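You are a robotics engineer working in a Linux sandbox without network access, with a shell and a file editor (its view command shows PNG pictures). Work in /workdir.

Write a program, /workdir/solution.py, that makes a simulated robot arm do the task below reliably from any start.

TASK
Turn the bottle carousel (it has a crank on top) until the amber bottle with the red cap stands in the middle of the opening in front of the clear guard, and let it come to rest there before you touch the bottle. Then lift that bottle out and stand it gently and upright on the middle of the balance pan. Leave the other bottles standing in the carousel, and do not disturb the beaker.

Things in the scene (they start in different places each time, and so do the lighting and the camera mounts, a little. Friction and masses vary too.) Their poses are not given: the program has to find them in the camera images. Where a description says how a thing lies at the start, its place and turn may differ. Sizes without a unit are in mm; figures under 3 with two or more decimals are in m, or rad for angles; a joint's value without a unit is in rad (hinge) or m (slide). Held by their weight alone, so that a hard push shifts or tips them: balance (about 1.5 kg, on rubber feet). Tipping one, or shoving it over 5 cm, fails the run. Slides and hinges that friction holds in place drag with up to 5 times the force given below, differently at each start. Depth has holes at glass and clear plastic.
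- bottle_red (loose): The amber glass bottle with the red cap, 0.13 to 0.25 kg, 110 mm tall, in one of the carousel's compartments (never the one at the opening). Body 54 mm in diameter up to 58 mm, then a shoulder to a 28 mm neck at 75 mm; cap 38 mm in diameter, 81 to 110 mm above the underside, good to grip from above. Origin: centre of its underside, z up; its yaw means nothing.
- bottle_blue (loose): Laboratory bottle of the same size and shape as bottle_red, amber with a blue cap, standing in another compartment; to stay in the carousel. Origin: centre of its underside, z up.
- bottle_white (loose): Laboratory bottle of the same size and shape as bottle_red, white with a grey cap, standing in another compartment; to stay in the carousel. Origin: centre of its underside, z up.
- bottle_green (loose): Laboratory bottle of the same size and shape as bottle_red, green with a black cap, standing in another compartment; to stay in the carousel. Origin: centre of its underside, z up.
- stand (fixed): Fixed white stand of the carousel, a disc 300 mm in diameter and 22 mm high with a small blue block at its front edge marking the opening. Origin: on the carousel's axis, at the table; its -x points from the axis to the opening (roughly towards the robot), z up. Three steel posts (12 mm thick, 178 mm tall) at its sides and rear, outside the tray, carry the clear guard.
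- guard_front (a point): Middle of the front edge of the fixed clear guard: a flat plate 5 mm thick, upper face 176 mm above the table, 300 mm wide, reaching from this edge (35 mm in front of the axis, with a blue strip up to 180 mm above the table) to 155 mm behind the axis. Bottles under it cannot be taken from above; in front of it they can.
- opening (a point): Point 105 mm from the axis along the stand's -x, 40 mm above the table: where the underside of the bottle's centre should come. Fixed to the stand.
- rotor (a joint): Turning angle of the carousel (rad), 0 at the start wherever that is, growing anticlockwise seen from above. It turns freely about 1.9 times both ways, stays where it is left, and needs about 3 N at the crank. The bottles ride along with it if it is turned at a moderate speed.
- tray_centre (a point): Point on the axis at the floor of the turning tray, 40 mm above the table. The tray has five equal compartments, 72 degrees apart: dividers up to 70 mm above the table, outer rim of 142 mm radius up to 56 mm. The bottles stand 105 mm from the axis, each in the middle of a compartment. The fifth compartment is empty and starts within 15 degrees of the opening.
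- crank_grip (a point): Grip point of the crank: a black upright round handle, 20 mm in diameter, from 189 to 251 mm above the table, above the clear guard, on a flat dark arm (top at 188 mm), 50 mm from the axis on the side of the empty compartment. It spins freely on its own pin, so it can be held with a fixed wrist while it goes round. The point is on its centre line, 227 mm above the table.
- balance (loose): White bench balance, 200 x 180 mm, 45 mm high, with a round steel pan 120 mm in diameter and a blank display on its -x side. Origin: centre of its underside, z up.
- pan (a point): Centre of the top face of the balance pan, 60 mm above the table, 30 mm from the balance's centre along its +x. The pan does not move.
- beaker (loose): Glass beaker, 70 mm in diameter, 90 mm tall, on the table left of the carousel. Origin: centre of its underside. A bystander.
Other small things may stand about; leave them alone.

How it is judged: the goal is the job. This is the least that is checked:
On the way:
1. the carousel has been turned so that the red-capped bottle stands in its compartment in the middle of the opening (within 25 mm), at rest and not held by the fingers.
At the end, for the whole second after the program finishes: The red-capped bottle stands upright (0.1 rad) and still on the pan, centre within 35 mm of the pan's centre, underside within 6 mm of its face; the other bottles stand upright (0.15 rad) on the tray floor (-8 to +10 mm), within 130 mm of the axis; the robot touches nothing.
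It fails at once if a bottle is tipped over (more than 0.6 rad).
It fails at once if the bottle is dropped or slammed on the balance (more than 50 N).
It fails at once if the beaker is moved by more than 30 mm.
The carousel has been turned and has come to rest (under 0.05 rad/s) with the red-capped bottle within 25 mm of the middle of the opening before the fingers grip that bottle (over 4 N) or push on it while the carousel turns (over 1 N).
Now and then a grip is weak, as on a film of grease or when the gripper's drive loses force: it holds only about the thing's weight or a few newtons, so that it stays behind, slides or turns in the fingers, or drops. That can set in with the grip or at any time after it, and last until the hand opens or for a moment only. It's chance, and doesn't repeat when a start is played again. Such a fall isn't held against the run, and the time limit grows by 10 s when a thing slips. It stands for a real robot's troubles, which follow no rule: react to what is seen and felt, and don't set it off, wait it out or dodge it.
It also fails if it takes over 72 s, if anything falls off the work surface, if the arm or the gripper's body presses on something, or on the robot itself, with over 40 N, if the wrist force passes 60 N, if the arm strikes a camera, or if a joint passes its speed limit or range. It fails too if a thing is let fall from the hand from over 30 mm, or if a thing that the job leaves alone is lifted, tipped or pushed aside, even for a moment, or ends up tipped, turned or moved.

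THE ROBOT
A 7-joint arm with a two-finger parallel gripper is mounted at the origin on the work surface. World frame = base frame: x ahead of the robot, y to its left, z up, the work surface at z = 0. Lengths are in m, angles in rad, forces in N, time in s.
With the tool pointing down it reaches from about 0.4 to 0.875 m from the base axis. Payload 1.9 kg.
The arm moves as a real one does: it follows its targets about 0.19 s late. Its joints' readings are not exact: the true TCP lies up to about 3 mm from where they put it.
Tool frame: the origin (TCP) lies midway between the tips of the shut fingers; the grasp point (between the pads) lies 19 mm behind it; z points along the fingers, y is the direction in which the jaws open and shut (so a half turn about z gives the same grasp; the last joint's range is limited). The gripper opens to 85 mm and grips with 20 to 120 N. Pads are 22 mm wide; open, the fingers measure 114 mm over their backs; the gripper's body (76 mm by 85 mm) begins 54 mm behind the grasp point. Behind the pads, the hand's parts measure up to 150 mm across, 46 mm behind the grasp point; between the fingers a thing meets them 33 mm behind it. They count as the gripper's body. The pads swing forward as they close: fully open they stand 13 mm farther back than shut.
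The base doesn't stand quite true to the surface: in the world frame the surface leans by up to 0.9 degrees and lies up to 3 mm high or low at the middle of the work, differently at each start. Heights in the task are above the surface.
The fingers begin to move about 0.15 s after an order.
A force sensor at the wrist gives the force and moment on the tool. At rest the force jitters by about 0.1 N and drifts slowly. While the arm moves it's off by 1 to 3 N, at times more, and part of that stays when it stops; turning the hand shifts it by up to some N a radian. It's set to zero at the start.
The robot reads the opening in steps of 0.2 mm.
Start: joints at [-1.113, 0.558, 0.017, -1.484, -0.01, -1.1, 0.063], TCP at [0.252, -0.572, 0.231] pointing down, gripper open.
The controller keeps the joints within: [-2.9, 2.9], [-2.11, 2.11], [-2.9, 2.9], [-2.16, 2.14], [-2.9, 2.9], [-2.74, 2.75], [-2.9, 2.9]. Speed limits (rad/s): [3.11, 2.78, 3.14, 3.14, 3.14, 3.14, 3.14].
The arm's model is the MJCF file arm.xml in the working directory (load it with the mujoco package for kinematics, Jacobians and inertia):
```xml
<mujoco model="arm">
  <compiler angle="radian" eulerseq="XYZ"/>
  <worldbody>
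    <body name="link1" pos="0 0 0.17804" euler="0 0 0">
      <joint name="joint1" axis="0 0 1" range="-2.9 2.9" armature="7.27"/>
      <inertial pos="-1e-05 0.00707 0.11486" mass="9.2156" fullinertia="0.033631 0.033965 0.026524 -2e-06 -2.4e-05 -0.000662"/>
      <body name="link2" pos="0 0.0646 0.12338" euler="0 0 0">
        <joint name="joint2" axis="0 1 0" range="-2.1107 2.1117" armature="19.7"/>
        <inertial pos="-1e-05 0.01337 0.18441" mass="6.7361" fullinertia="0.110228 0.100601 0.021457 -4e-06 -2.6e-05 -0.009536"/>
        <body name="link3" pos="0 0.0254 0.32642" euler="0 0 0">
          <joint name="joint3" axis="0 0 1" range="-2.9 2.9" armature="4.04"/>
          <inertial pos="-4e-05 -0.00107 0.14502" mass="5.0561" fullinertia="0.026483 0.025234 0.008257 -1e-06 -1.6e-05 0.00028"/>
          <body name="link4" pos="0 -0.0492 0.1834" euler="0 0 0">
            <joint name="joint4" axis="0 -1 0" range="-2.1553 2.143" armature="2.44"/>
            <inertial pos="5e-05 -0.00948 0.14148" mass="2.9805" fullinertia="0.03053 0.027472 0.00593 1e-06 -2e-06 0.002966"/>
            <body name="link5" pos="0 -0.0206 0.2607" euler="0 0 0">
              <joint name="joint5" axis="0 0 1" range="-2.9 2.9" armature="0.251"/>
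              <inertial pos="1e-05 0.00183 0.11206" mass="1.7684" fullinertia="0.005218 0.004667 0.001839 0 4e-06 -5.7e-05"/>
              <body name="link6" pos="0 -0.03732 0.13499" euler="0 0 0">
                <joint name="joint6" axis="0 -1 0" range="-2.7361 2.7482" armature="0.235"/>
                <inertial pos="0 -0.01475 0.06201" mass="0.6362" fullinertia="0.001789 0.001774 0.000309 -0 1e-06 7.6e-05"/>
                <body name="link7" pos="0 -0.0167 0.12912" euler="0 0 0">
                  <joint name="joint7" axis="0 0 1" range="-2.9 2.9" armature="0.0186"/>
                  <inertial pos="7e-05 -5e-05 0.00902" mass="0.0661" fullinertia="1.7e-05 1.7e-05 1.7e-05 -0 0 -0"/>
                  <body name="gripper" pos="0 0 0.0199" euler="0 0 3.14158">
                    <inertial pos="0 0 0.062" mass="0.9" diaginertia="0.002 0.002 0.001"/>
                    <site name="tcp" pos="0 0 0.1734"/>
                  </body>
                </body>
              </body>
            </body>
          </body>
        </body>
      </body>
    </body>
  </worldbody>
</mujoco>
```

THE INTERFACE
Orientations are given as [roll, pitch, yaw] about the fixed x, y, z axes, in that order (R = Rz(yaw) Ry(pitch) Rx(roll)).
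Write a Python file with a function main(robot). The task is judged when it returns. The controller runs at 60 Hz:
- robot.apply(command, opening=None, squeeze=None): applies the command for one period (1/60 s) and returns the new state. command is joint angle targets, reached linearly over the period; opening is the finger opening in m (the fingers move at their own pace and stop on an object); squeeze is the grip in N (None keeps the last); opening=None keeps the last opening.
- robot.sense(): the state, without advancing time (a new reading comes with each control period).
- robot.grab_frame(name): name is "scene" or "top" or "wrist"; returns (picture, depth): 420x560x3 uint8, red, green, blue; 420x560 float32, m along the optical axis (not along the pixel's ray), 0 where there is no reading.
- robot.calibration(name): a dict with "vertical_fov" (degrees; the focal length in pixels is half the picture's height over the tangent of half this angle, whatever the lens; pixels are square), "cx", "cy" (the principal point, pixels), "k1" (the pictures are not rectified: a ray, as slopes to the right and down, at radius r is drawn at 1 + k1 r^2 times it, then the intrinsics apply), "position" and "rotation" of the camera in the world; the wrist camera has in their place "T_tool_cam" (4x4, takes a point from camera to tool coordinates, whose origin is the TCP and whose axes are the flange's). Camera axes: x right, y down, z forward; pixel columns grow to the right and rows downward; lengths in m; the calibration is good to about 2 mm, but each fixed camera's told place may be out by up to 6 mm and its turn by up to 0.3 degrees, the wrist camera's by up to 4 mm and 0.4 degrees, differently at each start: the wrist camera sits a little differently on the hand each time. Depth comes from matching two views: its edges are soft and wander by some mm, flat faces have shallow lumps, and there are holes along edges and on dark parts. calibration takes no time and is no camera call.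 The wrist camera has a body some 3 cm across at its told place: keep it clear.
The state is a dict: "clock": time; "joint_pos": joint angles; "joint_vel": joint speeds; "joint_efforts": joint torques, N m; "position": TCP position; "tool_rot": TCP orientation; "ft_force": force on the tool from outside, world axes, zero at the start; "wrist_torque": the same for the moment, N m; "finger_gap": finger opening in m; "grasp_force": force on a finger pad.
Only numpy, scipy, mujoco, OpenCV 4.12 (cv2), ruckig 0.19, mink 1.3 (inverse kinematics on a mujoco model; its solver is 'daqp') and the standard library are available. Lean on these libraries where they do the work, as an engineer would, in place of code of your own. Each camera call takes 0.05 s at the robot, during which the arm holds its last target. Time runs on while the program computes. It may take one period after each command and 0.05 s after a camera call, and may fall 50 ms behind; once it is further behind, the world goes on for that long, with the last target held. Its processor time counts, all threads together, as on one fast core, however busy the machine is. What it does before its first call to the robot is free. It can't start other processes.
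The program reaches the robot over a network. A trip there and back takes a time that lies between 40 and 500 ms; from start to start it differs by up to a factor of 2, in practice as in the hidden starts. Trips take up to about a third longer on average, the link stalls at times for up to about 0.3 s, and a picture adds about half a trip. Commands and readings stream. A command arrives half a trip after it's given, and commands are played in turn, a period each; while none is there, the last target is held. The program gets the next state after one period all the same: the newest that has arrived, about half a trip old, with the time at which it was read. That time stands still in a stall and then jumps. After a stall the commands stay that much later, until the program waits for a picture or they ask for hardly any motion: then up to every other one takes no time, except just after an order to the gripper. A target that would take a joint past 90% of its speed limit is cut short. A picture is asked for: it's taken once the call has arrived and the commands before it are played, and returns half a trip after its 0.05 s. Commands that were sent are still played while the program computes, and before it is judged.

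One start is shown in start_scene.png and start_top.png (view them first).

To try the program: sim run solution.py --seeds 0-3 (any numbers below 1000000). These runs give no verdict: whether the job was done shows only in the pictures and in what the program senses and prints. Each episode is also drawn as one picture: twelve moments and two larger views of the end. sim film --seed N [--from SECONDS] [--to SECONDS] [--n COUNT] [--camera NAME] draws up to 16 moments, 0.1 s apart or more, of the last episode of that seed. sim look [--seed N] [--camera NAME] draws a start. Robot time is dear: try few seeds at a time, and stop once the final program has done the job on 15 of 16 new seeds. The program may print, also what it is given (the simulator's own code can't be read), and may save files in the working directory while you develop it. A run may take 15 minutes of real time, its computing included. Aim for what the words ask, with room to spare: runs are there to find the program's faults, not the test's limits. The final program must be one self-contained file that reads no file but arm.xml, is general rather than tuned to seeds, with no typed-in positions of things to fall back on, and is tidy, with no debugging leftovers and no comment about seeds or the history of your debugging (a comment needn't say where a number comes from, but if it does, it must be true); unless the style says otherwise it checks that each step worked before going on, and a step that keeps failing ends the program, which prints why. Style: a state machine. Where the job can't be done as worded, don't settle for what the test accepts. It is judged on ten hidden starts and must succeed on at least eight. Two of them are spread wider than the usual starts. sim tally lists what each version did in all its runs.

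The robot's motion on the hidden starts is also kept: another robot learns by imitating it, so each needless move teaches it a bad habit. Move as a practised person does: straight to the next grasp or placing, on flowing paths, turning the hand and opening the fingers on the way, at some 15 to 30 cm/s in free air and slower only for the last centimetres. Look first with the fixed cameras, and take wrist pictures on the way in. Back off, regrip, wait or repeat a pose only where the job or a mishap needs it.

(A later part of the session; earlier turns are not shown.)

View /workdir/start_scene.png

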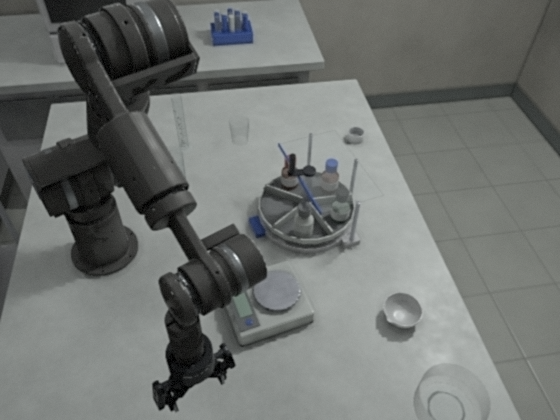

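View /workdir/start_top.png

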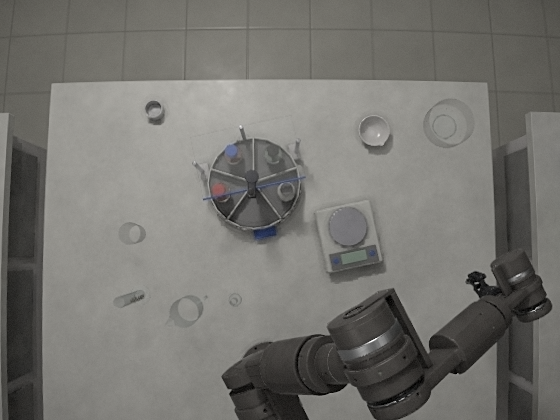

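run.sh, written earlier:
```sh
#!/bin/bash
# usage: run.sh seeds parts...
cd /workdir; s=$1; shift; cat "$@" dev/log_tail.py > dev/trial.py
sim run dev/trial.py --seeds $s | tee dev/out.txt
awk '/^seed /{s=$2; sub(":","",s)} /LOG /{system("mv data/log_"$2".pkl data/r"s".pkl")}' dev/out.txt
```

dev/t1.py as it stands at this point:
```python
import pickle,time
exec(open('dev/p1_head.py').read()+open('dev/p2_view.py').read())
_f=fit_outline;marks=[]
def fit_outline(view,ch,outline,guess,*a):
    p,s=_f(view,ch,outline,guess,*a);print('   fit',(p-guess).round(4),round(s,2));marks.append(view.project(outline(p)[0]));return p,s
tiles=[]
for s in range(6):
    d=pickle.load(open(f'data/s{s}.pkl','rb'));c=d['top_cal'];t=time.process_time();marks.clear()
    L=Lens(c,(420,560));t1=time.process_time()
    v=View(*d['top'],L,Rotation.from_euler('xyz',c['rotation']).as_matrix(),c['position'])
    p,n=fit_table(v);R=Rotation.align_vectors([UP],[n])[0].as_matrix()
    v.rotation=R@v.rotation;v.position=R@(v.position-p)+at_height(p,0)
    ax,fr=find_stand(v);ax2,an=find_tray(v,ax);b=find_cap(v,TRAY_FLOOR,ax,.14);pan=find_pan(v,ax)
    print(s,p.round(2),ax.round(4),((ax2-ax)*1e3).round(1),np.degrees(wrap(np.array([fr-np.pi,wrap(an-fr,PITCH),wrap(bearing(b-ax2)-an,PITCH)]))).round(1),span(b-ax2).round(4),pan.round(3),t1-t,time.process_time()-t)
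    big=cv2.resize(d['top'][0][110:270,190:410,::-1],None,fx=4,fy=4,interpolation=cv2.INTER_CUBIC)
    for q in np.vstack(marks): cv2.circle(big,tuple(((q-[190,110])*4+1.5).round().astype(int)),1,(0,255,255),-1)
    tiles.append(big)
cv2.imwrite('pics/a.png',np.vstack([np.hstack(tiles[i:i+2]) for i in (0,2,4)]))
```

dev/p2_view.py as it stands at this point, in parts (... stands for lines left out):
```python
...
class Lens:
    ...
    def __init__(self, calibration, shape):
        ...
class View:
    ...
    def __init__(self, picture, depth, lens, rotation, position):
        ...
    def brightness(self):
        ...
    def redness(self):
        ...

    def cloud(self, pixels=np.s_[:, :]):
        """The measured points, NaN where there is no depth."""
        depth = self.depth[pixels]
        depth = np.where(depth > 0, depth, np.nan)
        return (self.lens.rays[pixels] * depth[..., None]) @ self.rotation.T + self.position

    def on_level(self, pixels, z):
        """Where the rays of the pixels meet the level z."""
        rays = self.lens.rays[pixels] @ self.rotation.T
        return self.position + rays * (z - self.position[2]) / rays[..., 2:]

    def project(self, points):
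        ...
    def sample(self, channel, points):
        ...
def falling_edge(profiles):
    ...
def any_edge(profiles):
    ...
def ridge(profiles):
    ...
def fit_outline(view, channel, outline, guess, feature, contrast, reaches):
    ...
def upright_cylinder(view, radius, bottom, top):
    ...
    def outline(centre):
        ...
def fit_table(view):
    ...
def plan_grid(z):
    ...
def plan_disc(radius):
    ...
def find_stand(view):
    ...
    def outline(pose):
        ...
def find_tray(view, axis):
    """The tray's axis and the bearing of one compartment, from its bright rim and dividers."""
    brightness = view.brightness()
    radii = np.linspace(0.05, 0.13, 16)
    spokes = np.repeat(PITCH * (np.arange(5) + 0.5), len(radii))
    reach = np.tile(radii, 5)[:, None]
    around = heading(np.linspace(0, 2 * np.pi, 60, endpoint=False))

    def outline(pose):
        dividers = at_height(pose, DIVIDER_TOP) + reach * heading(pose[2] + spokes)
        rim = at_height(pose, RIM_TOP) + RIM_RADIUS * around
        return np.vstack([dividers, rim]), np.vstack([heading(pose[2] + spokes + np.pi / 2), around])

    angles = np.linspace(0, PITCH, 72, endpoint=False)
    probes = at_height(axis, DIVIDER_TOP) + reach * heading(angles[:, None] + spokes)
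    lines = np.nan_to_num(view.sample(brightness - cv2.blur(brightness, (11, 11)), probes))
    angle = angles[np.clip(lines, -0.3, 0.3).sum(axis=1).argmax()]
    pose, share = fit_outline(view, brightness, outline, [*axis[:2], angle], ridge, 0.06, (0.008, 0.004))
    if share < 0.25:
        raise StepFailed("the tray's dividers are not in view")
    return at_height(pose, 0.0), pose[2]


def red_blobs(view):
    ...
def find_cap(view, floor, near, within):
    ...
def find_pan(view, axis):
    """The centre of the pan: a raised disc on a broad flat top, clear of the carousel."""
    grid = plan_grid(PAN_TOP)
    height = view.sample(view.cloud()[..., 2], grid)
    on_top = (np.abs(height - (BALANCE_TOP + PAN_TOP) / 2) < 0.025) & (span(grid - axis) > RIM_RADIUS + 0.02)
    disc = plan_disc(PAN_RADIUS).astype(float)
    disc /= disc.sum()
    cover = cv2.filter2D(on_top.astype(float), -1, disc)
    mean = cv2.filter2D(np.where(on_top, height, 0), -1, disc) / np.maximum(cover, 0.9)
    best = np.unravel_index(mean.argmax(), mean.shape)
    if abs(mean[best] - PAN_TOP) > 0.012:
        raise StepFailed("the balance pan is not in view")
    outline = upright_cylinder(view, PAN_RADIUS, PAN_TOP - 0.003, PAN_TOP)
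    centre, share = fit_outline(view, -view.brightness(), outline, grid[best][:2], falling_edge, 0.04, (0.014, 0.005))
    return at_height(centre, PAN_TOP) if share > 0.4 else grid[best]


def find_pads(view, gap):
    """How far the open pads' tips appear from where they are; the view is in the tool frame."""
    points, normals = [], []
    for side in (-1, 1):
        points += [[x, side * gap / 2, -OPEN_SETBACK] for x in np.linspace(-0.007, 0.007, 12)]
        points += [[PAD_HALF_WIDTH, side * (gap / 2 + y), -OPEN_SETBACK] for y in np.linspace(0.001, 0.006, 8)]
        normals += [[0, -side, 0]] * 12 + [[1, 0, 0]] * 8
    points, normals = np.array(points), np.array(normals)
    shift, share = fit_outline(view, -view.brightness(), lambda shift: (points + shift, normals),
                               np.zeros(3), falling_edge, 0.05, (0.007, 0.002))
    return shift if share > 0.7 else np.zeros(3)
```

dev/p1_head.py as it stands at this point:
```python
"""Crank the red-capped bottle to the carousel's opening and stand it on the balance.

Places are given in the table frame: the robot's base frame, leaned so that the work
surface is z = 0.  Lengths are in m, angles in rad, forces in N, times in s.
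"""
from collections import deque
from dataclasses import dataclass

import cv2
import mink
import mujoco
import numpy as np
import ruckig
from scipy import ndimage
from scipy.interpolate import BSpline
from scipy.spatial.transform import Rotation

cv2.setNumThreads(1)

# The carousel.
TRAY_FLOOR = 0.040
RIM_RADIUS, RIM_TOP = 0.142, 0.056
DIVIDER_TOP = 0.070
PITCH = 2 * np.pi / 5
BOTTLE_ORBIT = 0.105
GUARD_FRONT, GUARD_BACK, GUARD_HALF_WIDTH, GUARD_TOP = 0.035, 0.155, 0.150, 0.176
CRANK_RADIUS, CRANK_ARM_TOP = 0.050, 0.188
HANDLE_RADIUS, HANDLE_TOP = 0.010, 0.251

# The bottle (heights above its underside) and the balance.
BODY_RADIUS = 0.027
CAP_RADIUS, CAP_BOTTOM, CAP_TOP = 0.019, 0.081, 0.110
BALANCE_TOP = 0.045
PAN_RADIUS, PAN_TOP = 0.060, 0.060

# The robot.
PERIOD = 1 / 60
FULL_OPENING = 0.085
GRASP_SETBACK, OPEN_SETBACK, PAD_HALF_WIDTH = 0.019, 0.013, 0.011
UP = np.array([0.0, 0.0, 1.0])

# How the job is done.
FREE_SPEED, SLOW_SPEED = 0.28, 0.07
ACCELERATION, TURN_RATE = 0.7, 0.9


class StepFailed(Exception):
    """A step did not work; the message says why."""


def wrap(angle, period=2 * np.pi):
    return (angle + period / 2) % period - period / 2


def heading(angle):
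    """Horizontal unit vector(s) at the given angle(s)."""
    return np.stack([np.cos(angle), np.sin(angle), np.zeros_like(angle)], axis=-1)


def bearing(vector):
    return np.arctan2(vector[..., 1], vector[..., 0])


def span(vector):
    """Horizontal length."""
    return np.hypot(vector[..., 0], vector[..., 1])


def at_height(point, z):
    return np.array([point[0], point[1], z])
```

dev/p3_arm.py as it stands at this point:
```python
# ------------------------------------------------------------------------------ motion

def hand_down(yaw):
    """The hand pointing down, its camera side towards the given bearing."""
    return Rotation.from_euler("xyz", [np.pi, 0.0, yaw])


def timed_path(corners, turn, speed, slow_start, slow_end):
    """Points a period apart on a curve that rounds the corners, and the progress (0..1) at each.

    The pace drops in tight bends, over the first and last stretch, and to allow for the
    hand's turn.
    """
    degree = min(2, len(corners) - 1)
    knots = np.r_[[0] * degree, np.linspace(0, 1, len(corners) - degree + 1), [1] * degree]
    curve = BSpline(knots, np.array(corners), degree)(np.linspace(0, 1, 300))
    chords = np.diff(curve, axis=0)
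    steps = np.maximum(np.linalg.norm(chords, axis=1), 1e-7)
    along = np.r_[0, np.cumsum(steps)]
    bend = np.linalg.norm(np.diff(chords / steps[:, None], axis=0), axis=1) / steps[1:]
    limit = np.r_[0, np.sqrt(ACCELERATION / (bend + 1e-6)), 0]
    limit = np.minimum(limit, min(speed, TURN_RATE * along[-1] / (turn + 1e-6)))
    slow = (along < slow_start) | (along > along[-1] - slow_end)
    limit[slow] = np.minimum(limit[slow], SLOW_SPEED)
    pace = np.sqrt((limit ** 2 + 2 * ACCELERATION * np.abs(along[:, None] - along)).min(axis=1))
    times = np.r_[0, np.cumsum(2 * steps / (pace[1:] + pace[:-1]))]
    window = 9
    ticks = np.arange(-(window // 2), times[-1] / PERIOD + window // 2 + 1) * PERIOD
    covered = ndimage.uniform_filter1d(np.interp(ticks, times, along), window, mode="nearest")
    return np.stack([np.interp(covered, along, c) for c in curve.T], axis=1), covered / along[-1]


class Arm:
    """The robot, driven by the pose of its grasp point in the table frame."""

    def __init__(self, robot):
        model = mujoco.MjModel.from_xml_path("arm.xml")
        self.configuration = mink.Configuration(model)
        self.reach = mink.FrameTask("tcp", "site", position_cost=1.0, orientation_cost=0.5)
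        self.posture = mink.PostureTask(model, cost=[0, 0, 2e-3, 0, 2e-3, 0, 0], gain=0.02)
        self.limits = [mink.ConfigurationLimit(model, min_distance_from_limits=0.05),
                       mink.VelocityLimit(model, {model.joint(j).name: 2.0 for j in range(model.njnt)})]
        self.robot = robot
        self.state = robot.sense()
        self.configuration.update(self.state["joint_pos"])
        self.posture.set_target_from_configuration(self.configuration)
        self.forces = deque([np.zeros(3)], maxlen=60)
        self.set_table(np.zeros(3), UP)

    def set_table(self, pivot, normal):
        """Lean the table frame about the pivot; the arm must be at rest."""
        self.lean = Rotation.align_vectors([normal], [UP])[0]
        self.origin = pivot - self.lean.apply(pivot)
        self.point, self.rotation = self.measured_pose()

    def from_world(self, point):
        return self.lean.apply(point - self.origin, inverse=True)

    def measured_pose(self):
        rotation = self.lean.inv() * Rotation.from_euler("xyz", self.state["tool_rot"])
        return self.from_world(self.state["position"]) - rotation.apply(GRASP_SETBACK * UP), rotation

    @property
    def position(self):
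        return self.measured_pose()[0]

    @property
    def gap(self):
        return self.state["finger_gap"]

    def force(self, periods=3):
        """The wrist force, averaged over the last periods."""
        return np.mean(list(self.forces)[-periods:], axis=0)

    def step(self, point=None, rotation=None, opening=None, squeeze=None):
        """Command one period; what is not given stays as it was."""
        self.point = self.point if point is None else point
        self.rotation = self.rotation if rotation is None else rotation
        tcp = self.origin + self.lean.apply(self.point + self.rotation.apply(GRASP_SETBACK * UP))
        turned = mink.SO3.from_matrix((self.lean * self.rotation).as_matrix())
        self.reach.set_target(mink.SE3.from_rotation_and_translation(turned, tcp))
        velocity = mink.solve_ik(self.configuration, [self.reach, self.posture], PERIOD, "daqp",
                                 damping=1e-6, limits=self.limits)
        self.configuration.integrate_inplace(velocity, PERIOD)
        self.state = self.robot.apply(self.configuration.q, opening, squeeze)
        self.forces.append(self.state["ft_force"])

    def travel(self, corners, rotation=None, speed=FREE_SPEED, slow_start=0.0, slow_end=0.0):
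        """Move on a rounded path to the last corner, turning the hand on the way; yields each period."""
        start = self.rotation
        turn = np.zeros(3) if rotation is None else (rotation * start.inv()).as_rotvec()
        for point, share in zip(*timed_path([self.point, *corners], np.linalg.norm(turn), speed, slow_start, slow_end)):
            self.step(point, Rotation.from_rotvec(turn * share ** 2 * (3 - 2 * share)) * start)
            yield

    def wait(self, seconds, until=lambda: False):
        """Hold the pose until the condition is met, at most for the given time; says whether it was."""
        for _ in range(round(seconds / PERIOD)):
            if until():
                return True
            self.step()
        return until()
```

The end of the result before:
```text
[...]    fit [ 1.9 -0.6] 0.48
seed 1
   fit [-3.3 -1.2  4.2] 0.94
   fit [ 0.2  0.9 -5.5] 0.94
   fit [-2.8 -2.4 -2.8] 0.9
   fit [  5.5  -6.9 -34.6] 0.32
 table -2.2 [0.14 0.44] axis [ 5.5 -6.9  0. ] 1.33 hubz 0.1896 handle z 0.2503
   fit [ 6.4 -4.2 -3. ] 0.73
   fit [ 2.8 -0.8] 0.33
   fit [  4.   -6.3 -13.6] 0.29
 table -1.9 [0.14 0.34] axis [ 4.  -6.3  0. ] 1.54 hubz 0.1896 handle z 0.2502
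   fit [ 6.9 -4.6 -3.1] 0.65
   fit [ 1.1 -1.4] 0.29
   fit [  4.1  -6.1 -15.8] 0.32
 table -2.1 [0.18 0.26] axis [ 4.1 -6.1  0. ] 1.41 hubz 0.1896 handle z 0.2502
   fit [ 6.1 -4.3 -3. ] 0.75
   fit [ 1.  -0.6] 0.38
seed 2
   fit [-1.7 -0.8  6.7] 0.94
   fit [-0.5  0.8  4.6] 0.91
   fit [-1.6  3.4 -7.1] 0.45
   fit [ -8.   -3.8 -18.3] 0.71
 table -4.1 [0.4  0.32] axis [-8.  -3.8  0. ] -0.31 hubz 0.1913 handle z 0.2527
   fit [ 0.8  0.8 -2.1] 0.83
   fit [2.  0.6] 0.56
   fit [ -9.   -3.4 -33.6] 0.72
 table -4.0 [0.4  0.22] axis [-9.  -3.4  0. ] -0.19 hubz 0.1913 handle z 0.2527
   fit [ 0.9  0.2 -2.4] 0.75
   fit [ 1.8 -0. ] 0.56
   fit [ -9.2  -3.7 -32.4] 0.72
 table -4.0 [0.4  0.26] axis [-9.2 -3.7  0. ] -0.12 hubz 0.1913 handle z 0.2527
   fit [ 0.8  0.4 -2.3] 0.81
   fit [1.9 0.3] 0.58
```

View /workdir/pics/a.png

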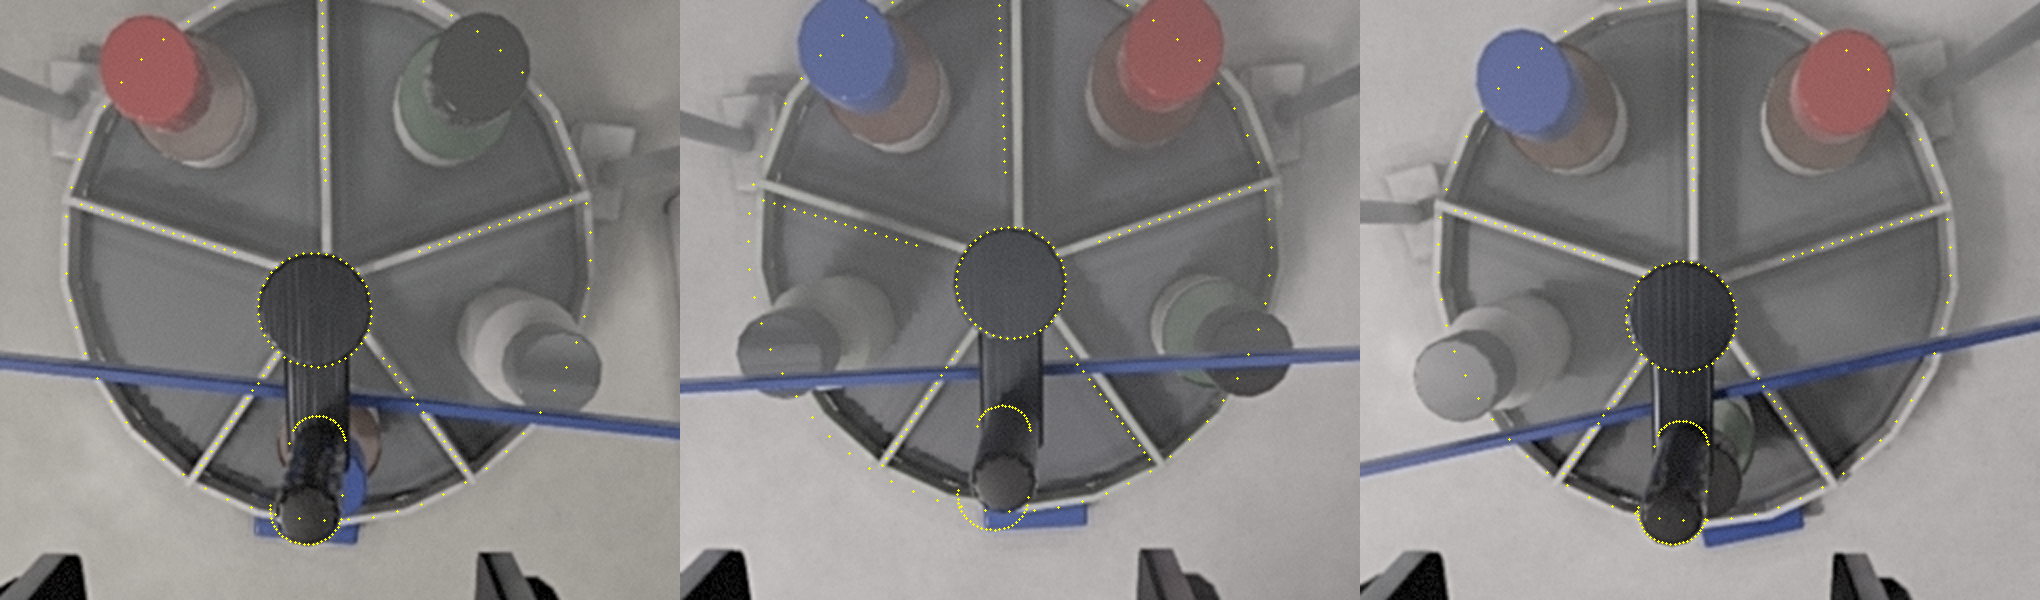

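```bash
cd /workdir; python3 - <<'E'
s=open('dev/p2_view.py').read()
s=s[:s.index('def find_pads')]
s+='''def find_pads(view, gap):
    """How far the open pads appear beside their true place; the view is in the tool frame."""
    points = view.cloud(np.nonzero((view.depth > 0) & (view.depth < 0.2)))
    points = points[np.abs(points[:, 2] + GRASP_SETBACK + OPEN_SETBACK) < 0.012]
    shift = np.zeros(3)
    for _ in range(3):
        x, y, _ = (points - shift).T
        faces = [y[(np.abs(x) < 0.005) & (np.abs(y - side * gap / 2) < 0.006)] for side in (-1, 1)]
        flanks = x[(np.abs(x - PAD_HALF_WIDTH) < 0.006) & (np.abs(np.abs(y) - gap / 2 - 0.0035) < 0.002)]
        if min(len(faces[0]), len(faces[1])) > 20:
            shift[1] += (np.median(faces[0]) + np.median(faces[1])) / 2
        if len(flanks) > 20:
            shift[0] += np.median(flanks) - PAD_HALF_WIDTH
    return shift


def find_hub(view, near):
    """The carousel's axis, from the dark disc of the crank's hub seen at close range."""
    across = np.arange(-0.056, 0.057, 0.002)
    grid = at_height(near, HUB_TOP) + np.dstack(np.meshgrid(across, across, 0.0))
    level = np.abs(view.sample(view.heights(), grid) - HUB_TOP) < 0.007
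    disc = cv2.getStructuringElement(cv2.MORPH_ELLIPSE, (2 * round(HUB_RADIUS / 0.002) + 1,) * 2)
    cover = cv2.filter2D(level.astype(float), -1, disc / disc.sum(), borderType=cv2.BORDER_CONSTANT)
    guess = grid[np.unravel_index(cover.argmax(), cover.shape)]
    outline = upright_cylinder(view, HUB_RADIUS, HUB_TOP, HUB_TOP)
    centre, share = fit_outline(view, view.brightness(), outline, guess[:2], any_edge, 0.05, (0.005, 0.002))
    if cover.max() < 0.4 or share < 0.35:
        raise StepFailed("the crank's hub is not in view")
    return at_height(centre, 0.0)


def find_crank(view, axis, compartment):
    """The crank's bearing: that of the compartment over which its handle rises."""
    points = view.cloud(np.nonzero(np.abs(view.heights() - (GUARD_TOP + HANDLE_TOP) / 2) < 0.047))
    bearings = compartment + PITCH * np.arange(5)
    rise = [(points[span(points - handle) < 2 * HANDLE_RADIUS, 2] - GUARD_TOP + 0.01).sum()
            for handle in axis + CRANK_RADIUS * heading(bearings)]
    if max(rise) < 0.05:
        raise StepFailed("the crank's handle is not in view")
    return bearings[np.argmax(rise)]


def red_surface(view):
    """The measured points of the strongest red patch that has depth."""
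    for pixels in red_blobs(view):
        points = view.cloud(pixels)
        points = points[np.isfinite(points[:, 2])]
        if len(points) >= 12:
            return points
    raise StepFailed("the red cap is not in view")


def find_standing_bottle(view):
    """The underside's centre of the red-capped bottle, whatever it stands on."""
    points = red_surface(view)
    floor = np.percentile(points[:, 2], 75) - CAP_TOP
    if floor < -0.012:
        raise StepFailed("the bottle is not standing")
    return find_cap(view, floor, np.median(points, axis=0), 0.04)


'''
s=s.replace('''    def on_level(''','''    def heights(self):
        """The z of every pixel's point, NaN where there is no depth."""
        return np.where(self.depth > 0, self.lens.rays @ self.rotation[2] * self.depth + self.position[2], np.nan)

    def on_level(''').replace('view.cloud()[..., 2]','view.heights()').replace('share < 0.25','share < 0.3')
open('dev/p2_view.py','w').write(s)
s=open('dev/p1_head.py').read()
s=s.replace('CRANK_RADIUS, CRANK_ARM_TOP = 0.050, 0.188','HUB_RADIUS, HUB_TOP = 0.020, 0.190\nCRANK_RADIUS = 0.050').replace('from dataclasses import dataclass','from enum import Enum, auto').replace('import deque','import Counter, deque').replace('BODY_RADIUS = 0.027\n','')
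s=s.replace('''ACCELERATION, TURN_RATE = 0.7, 0.9
''','''ACCELERATION, TURN_RATE = 0.7, 0.9
TOUCH_SPEED = 0.012
CRANK_RATE = 1.8
CRANK_GRIP, CRANK_CLEAR = 0.231, 0.298  # heights of the grasp point
CAP_GRIP = 0.096  # the grasp point above the bottle's underside
CARRY_HEIGHT = 0.105  # of the bottle's underside
CRANK_OPENING, CAP_OPENING = 0.050, 0.068
CRANK_SQUEEZE, CAP_SQUEEZE = 60.0, 50.0
FIRM_GRIP = 12.0
KNOCK_FORCE, BIND_FORCE, TOUCH_FORCE = 12.0, 35.0, 2.5
ATTEMPTS = 4
''')
open('dev/p1_head.py','w').write(s)
s=open('dev/p3_arm.py').read()
a=s.index('    def travel');b=s.index('    def wait')
s=s[:a]+'''    def move(self, corners, rotation=None, speed=FREE_SPEED, slow_start=0.0, slow_end=0.0, holding=None):
        """Move on a rounded path to the last corner, turning the hand on the way.

        Stops and fails at a knock, or if the thing of width `holding` leaves the fingers.
        """
        start, unloaded = self.rotation, self.force()
        turn = np.zeros(3) if rotation is None else (rotation * start.inv()).as_rotvec()
        for point, share in zip(*timed_path([self.point, *corners], np.linalg.norm(turn), speed, slow_start, slow_end)):
            stride = point - self.point
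            self.step(point, Rotation.from_rotvec(turn * share ** 2 * (3 - 2 * share)) * start)
            if min(np.linalg.norm(self.force() - unloaded), np.linalg.norm(self.force())) > KNOCK_FORCE:
                self.ease_to(self.position)
                raise StepFailed("the hand met something on its way")
            if holding and not self.holds(holding):
                self.ease_to(self.point + 5 * stride)
                raise StepFailed("the load slipped out of the fingers")

    def ease_to(self, point, periods=10):
        """Come to a quick, smooth stop at a point close by."""
        start = self.point
        for left in np.linspace(1, 0, periods + 1)[1:]:
            self.step(point + (start - point) * left ** 2)

'''+s[b:].rstrip()+'''

    def arrive(self, within):
        """Let the arm catch up with its target."""
        if not self.wait(2.0, lambda: np.linalg.norm(self.position - self.point) < within):
            raise StepFailed("the arm did not reach its target")

    def holds(self, width):
        return abs(self.gap - width) < 0.006

    def grip(self, width, squeeze):
        """Close the fingers on a thing of the given width."""
        self.arrive(0.008)
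        self.step(opening=0.0, squeeze=squeeze)
        self.wait(1.5, lambda: self.gap < width + 0.003)
        if not self.wait(0.6, lambda: self.holds(width) and self.state["grasp_force"] > FIRM_GRIP):
            raise StepFailed(f"no firm grip ({self.gap * 1000:.0f} mm, {self.state['grasp_force']:.0f} N)")

    def release(self, opening):
        """Open the fingers, and wait until they are off what they held."""
        free = min(self.gap + 0.003, opening - 0.003)
        self.step(opening=opening)
        if not self.wait(2.0, lambda: self.gap > free):
            raise StepFailed("the fingers did not open")


class Cameras:
    """Takes pictures and places them in the table frame."""

    def __init__(self, robot, arm):
        self.robot, self.arm = robot, arm
        self.lenses = {}
        self.wrist_mount = np.array(robot.calibration("wrist")["T_tool_cam"])

    def grab(self, name, rotation, position):
        picture, depth = self.robot.grab_frame(name)
        self.arm.state = self.robot.sense()
        if name not in self.lenses:
            self.lenses[name] = Lens(self.robot.calibration(name), depth.shape)
        return View(picture, depth, self.lenses[name], rotation, position)

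    def fixed(self, name):
        """A fixed camera's view, in the world frame."""
        told = self.robot.calibration(name)
        return self.grab(name, Rotation.from_euler("xyz", told["rotation"]).as_matrix(), np.array(told["position"]))

    def to_table(self, view):
        view.rotation = self.arm.lean.inv().as_matrix() @ view.rotation
        view.position = self.arm.from_world(view.position)
        return view

    def in_hand(self):
        """The wrist camera's view, in the tool frame."""
        return self.grab("wrist", self.wrist_mount[:3, :3], self.wrist_mount[:3, 3])

    def wrist(self):
        """The wrist camera's view, in the table frame, taken as the hand arrives."""
        self.arm.arrive(0.018)
        view = self.in_hand()
        point, rotation = self.arm.measured_pose()
        view.rotation = rotation.as_matrix() @ view.rotation
        view.position = point + rotation.apply(view.position + GRASP_SETBACK * UP)
        return view


'''
s=s.replace('''    def from_world''','''    def raise_table(self, rise):
        """Correct the table frame's height, leaving the hand where it is."""
        self.origin = self.origin + self.lean.apply(rise * UP)
        self.point = self.point - rise * UP

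    def from_world''')
open('dev/p3_arm.py','w').write(s)
E
cat > dev/p4_job.py <<'E'
# ----------------------------------------------------------------------------- the job

class State(Enum):
    SURVEY = auto()
    REACH_CRANK = auto()
    GRIP_CRANK = auto()
    TURN_CRANK = auto()
    REACH_BOTTLE = auto()
    GRIP_BOTTLE = auto()
    CARRY = auto()
    SET_DOWN = auto()
    LET_GO = auto()
    FIND_BOTTLE = auto()
    DONE = auto()


class Job:
    """The state machine.  Each state checks its own outcome and raises StepFailed if it is bad."""

    def __init__(self, robot):
        self.arm = Arm(robot)
        self.cameras = Cameras(robot, self.arm)
        self.axis = None  # of the carousel, at the table
        self.front = None  # bearing of the opening from the axis
        self.crank = None  # bearing of the crank's handle from the axis
        self.crank_goal = None  # the same, with the red-capped bottle in the opening
        self.hand = None  # orientation of the hand at work
        self.bottle = None  # centre of its underside, where last known
        self.pan = None
        self.hang = None  # the held bottle's underside, from the grasp point

    def run(self):
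        # state: (action, next state, state after a failure)
        table = {
            State.SURVEY: (self.survey, State.REACH_CRANK, State.SURVEY),
            State.REACH_CRANK: (self.reach_crank, State.GRIP_CRANK, State.REACH_CRANK),
            State.GRIP_CRANK: (self.grip_crank, State.TURN_CRANK, State.REACH_CRANK),
            State.TURN_CRANK: (self.turn_crank, State.REACH_BOTTLE, State.REACH_CRANK),
            State.REACH_BOTTLE: (self.reach_bottle, State.GRIP_BOTTLE, State.REACH_CRANK),
            State.GRIP_BOTTLE: (self.grip_bottle, State.CARRY, State.FIND_BOTTLE),
            State.CARRY: (self.carry, State.SET_DOWN, State.FIND_BOTTLE),
            State.SET_DOWN: (self.set_down, State.LET_GO, State.FIND_BOTTLE),
            State.LET_GO: (self.let_go, State.DONE, State.FIND_BOTTLE),
            State.FIND_BOTTLE: (self.find_bottle, State.GRIP_BOTTLE, State.FIND_BOTTLE),
        }
        state, failures = State.SURVEY, Counter()
        while state is not State.DONE:
            action, following, fallback = table[state]
            try:
                state = action() or following
            except StepFailed as failure:
                failures[state] += 1
                self.say(f"{state.name} failed: {failure}")
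                if failures[state] == ATTEMPTS:
                    self.say(f"giving up: {state.name} failed {ATTEMPTS} times")
                    return
                state = fallback
        self.say(f"done: the bottle stands {span(self.bottle - self.pan) * 1000:.0f} mm from the middle of the pan")

    def say(self, text):
        print(f"{self.arm.state['clock']:5.1f} s  {text}")

    def handle(self, z):
        return at_height(self.axis, z) + CRANK_RADIUS * heading(self.crank)

    def survey(self):
        """Find everything from above, and check the wrist camera's seat against the fingers."""
        view = self.cameras.fixed("top")
        middle, normal = fit_table(view)
        self.arm.set_table(at_height(middle, 0.0), normal)
        view.position -= middle[2] * UP
        self.cameras.to_table(view)
        axis, self.front = find_stand(view)
        self.axis, compartment = find_tray(view, axis)
        self.crank = find_crank(view, self.axis, compartment)
        self.bottle = find_cap(view, TRAY_FLOOR, self.axis, RIM_RADIUS)
        self.pan = find_pan(view, self.axis)
        lead = PITCH * round((bearing(self.bottle - self.axis) - self.crank) / PITCH)
        turn = wrap(self.front - lead - self.crank)
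        self.crank_goal = self.crank + turn
        # Jaws roughly along the guard's edge, with the camera swung away from where the handle will end.
        self.hand = hand_down(self.front + np.pi + (0.45 if turn > 0 else -0.25))
        self.cameras.wrist_mount[:3, 3] -= find_pads(self.cameras.in_hand(), self.arm.gap)
        self.say(f"the carousel has to turn {np.degrees(turn):.0f} degrees")

    def reach_crank(self):
        """Go over the handle and measure the crank from close by."""
        arm = self.arm
        arm.release(CRANK_OPENING)
        over = self.handle(CRANK_CLEAR)
        if span(arm.point - self.axis) < 2 * RIM_RADIUS:
            arm.move([at_height(arm.point, max(arm.point[2], CRANK_CLEAR - 0.03) + 0.001),
                      at_height(arm.point, CRANK_CLEAR + 0.002), over], self.hand)
        else:
            arm.move([at_height(0.15 * arm.point + 0.85 * over, CRANK_CLEAR + 0.06), over], self.hand)
        view = self.cameras.wrist()
        middle, normal = fit_table(view)
        rise = (middle - self.axis) @ normal
        arm.raise_table(rise)
        view.position -= rise * UP
        axis = find_hub(view, self.axis)
        self.pan = self.pan + axis - self.axis  # the top camera's error is the same for both
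        self.axis = axis
        self.crank = find_crank(view, axis, find_tray(view, axis)[1])

    def grip_crank(self):
        corners = [self.handle(CRANK_CLEAR - 0.005), self.handle(CRANK_CLEAR - 0.03), self.handle(CRANK_GRIP)]
        self.arm.move(corners, slow_end=0.015)
        self.arm.grip(2 * HANDLE_RADIUS, CRANK_SQUEEZE)

    def turn_crank(self):
        """Turn until the dividers show that the tray has arrived."""
        unloaded = self.arm.force(60)
        for _ in range(3):
            self.sweep(wrap(self.crank_goal - self.crank), unloaded)
            _, compartment = find_tray(self.cameras.wrist(), self.axis)
            self.crank += wrap(compartment - self.crank, PITCH)
            self.say(f"the tray is {np.degrees(wrap(self.crank - self.crank_goal)):.1f} degrees from its goal")
            if abs(wrap(self.crank_goal - self.crank)) * BOTTLE_ORBIT < 0.006:
                return
        raise StepFailed("the tray does not follow the hand")

    def sweep(self, turn, unloaded):
        """Lead the handle round the axis, yielding to any force along the crank's arm."""
        arm, start = self.arm, self.crank
        centre = arm.point - CRANK_RADIUS * heading(start)
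        request, profile = ruckig.InputParameter(1), ruckig.Trajectory(1)
        request.target_position = [turn]
        request.max_velocity, request.max_acceleration, request.max_jerk = [CRANK_RATE], [3.5], [20.0]
        ruckig.Ruckig(1).calculate(request, profile)
        for time in np.arange(PERIOD, profile.duration + 0.15, PERIOD):
            self.crank = bearing(arm.position - centre)
            force, outward = arm.force() - unloaded, heading(self.crank)
            if not arm.holds(2 * HANDLE_RADIUS):
                raise StepFailed("the handle slipped out of the fingers")
            if np.linalg.norm(force) > BIND_FORCE:
                arm.ease_to(arm.position)
                raise StepFailed("the crank binds")
            centre = centre + CRANK_YIELD * PERIOD * (force @ outward) * outward
            arm.step(centre + CRANK_RADIUS * heading(start + profile.at_time(time)[0][0]))
        self.crank = start + turn

    def reach_bottle(self):
        """Leave the crank for the opening, and see that the bottle has stayed in its middle."""
        arm = self.arm
        opening = at_height(self.axis, TRAY_FLOOR) + BOTTLE_ORBIT * heading(self.front)
        arm.release(CAP_OPENING)
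        arm.move([at_height(arm.point, CRANK_CLEAR - 0.05), at_height(arm.point, CRANK_CLEAR),
                  at_height(opening, CRANK_CLEAR), opening + (CAP_GRIP + LOOK_HEIGHT) * UP])
        self.bottle = find_cap(self.cameras.wrist(), TRAY_FLOOR, self.axis, RIM_RADIUS)
        self.say(f"the bottle stands {span(self.bottle - opening) * 1000:.0f} mm from the middle of the opening")
        short = wrap(self.front - bearing(self.bottle - self.axis))
        if abs(short) * BOTTLE_ORBIT > 0.012:
            self.crank_goal = self.crank + short
            raise StepFailed("the bottle is not in the middle of the opening")

    def grip_bottle(self):
        grasp = self.bottle + CAP_GRIP * UP
        self.arm.move([grasp + 0.06 * UP, grasp + 0.03 * UP, grasp], slow_end=0.015)
        self.arm.grip(2 * CAP_RADIUS, CAP_SQUEEZE)

    def carry(self):
        """Lift the bottle, take it round the guard's corner to the pan, and see how it hangs."""
        arm = self.arm
        level = CARRY_HEIGHT + CAP_GRIP
        front, side = heading(self.front), heading(self.front + np.pi / 2)
        side = side * np.sign((self.pan - self.axis) @ side)
        corners = [at_height(arm.point, level - 0.04), at_height(arm.point, level)]
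        if (arm.point - self.axis) @ side < GUARD_HALF_WIDTH:
            corners.append(at_height(self.axis, level) + 0.14 * front + (GUARD_HALF_WIDTH + 0.05) * side)
        corners += [at_height(self.pan, level + 0.005), self.pan + (CAP_GRIP + 0.035) * UP]
        arm.move(corners, speed=0.24, slow_start=0.01, holding=2 * CAP_RADIUS)
        view = self.cameras.wrist()
        self.hang = find_standing_bottle(view) - arm.position
        self.say(f"hang {self.hang.round(4)}")
        if span(self.hang) > CAP_RADIUS or not arm.holds(2 * CAP_RADIUS):
            raise StepFailed("the bottle is not between the fingers")

    def set_down(self):
        """Lower the bottle to just above the pan, then creep down until the pan bears it."""
        arm = self.arm
        landing = self.pan - self.hang
        arm.move([landing + 0.004 * UP], slow_end=0.015, holding=2 * CAP_RADIUS)
        unloaded = arm.force(30)[2]
        while arm.force()[2] - unloaded < TOUCH_FORCE:
            if not arm.holds(2 * CAP_RADIUS):
                raise StepFailed("the bottle slipped out of the fingers")
            if arm.position[2] < landing[2] - 0.008:
                break
            arm.step(arm.point - TOUCH_SPEED * PERIOD * UP)
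        self.say(f"touch {(arm.position - landing).round(4)}")
        arm.ease_to(at_height(arm.point, arm.position[2]), periods=4)

    def let_go(self):
        arm = self.arm
        arm.release(CAP_OPENING)
        arm.move([arm.point + LOOK_HEIGHT * UP], slow_start=0.01)
        self.bottle = find_standing_bottle(self.cameras.wrist())
        self.say(f"end {(self.bottle - self.pan).round(4)}")
        if not self.bottle_on_pan():
            raise StepFailed("the bottle does not stand on the middle of the pan")

    def bottle_on_pan(self):
        return span(self.bottle - self.pan) < 0.018 and abs(self.bottle[2] - PAN_TOP) < 0.01

    def find_bottle(self):
        """After a mishap, look where the bottle is now."""
        arm = self.arm
        arm.release(CAP_OPENING)
        arm.move([at_height(arm.point, PAN_TOP + CAP_GRIP + LOOK_HEIGHT)])
        self.bottle = find_standing_bottle(self.cameras.wrist())
        return State.DONE if self.bottle_on_pan() else None


def main(robot):
    Job(robot).run()
E
sed -i 's/^CRANK_RATE = 1.8/CRANK_RATE = 1.8\nCRANK_YIELD = 0.0003  # m\/s per N\nLOOK_HEIGHT = 0.075  # above the grasp on the cap/' dev/p1_head.py
dev/run.sh 0-3 dev/p[1234]_*.py; python3 dev/plot.py 0
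```

View /workdir/pics/p.png

```text
seed 0: ran (17.34 s, 0.07 s of it while the program computed)
  peaks (forces smoothed over 0.04 s; joint_speed as a share of its limit): {'wrist_N': 57.27, 'joint_speed': 0.18}
  printed:
      0.4 s  the carousel has to turn 138 degrees
      5.9 s  TURN_CRANK failed: the crank binds
      9.3 s  TURN_CRANK failed: the crank binds
     12.7 s  TURN_CRANK failed: the crank binds
     16.0 s  TURN_CRANK failed: the crank binds
     16.0 s  giving up: TURN_CRANK failed 4 times
    LOG 1799188552906752954
seed 1: ran (18.07 s, 0.07 s of it while the program computed)
  peaks (forces smoothed over 0.04 s; joint_speed as a share of its limit): {'wrist_N': 50.23, 'joint_speed': 0.18}
  printed:
      0.4 s  the carousel has to turn -141 degrees
      6.4 s  TURN_CRANK failed: the crank binds
      9.9 s  TURN_CRANK failed: the crank binds
     13.2 s  TURN_CRANK failed: the crank binds
     16.6 s  TURN_CRANK failed: the crank binds
     16.6 s  giving up: TURN_CRANK failed 4 times
    LOG 1799188553292426669
seed 2: ran (17.39 s, 0.07 s of it while the program computed)
  peaks (forces smoothed over 0.04 s; joint_speed as a share of its limit): {'wrist_N': 44.17, 'joint_speed': 0.18}
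  printed:
      0.4 s  the carousel has to turn -131 degrees
      6.0 s  TURN_CRANK failed: the crank binds
      9.3 s  TURN_CRANK failed: the crank binds
     12.7 s  TURN_CRANK failed: the crank binds
     16.0 s  TURN_CRANK failed: the crank binds
     16.0 s  giving up: TURN_CRANK failed 4 times
    LOG 1799188553707279516
seed 3: ran (16.82 s, 0.07 s of it while the program computed)
  peaks (forces smoothed over 0.04 s; joint_speed as a share of its limit): {'wrist_N': 49.08, 'joint_speed': 0.19}
  printed:
      0.3 s  the carousel has to turn -62 degrees
      5.5 s  TURN_CRANK failed: the crank binds
      8.8 s  TURN_CRANK failed: the crank binds
     12.1 s  TURN_CRANK failed: the crank binds
     15.5 s  TURN_CRANK failed: the crank binds
     15.5 s  giving up: TURN_CRANK failed 4 times
    LOG 1799188552527751752
seed 0 drawn, picture: /workdir/pics/film_13_0.png
seed 1 drawn, picture: /workdir/pics/film_13_1.png
seed 2 drawn, picture: /workdir/pics/film_13_2.png
seed 3 drawn, picture: /workdir/pics/film_13_3.png
4 run
lag 16
```

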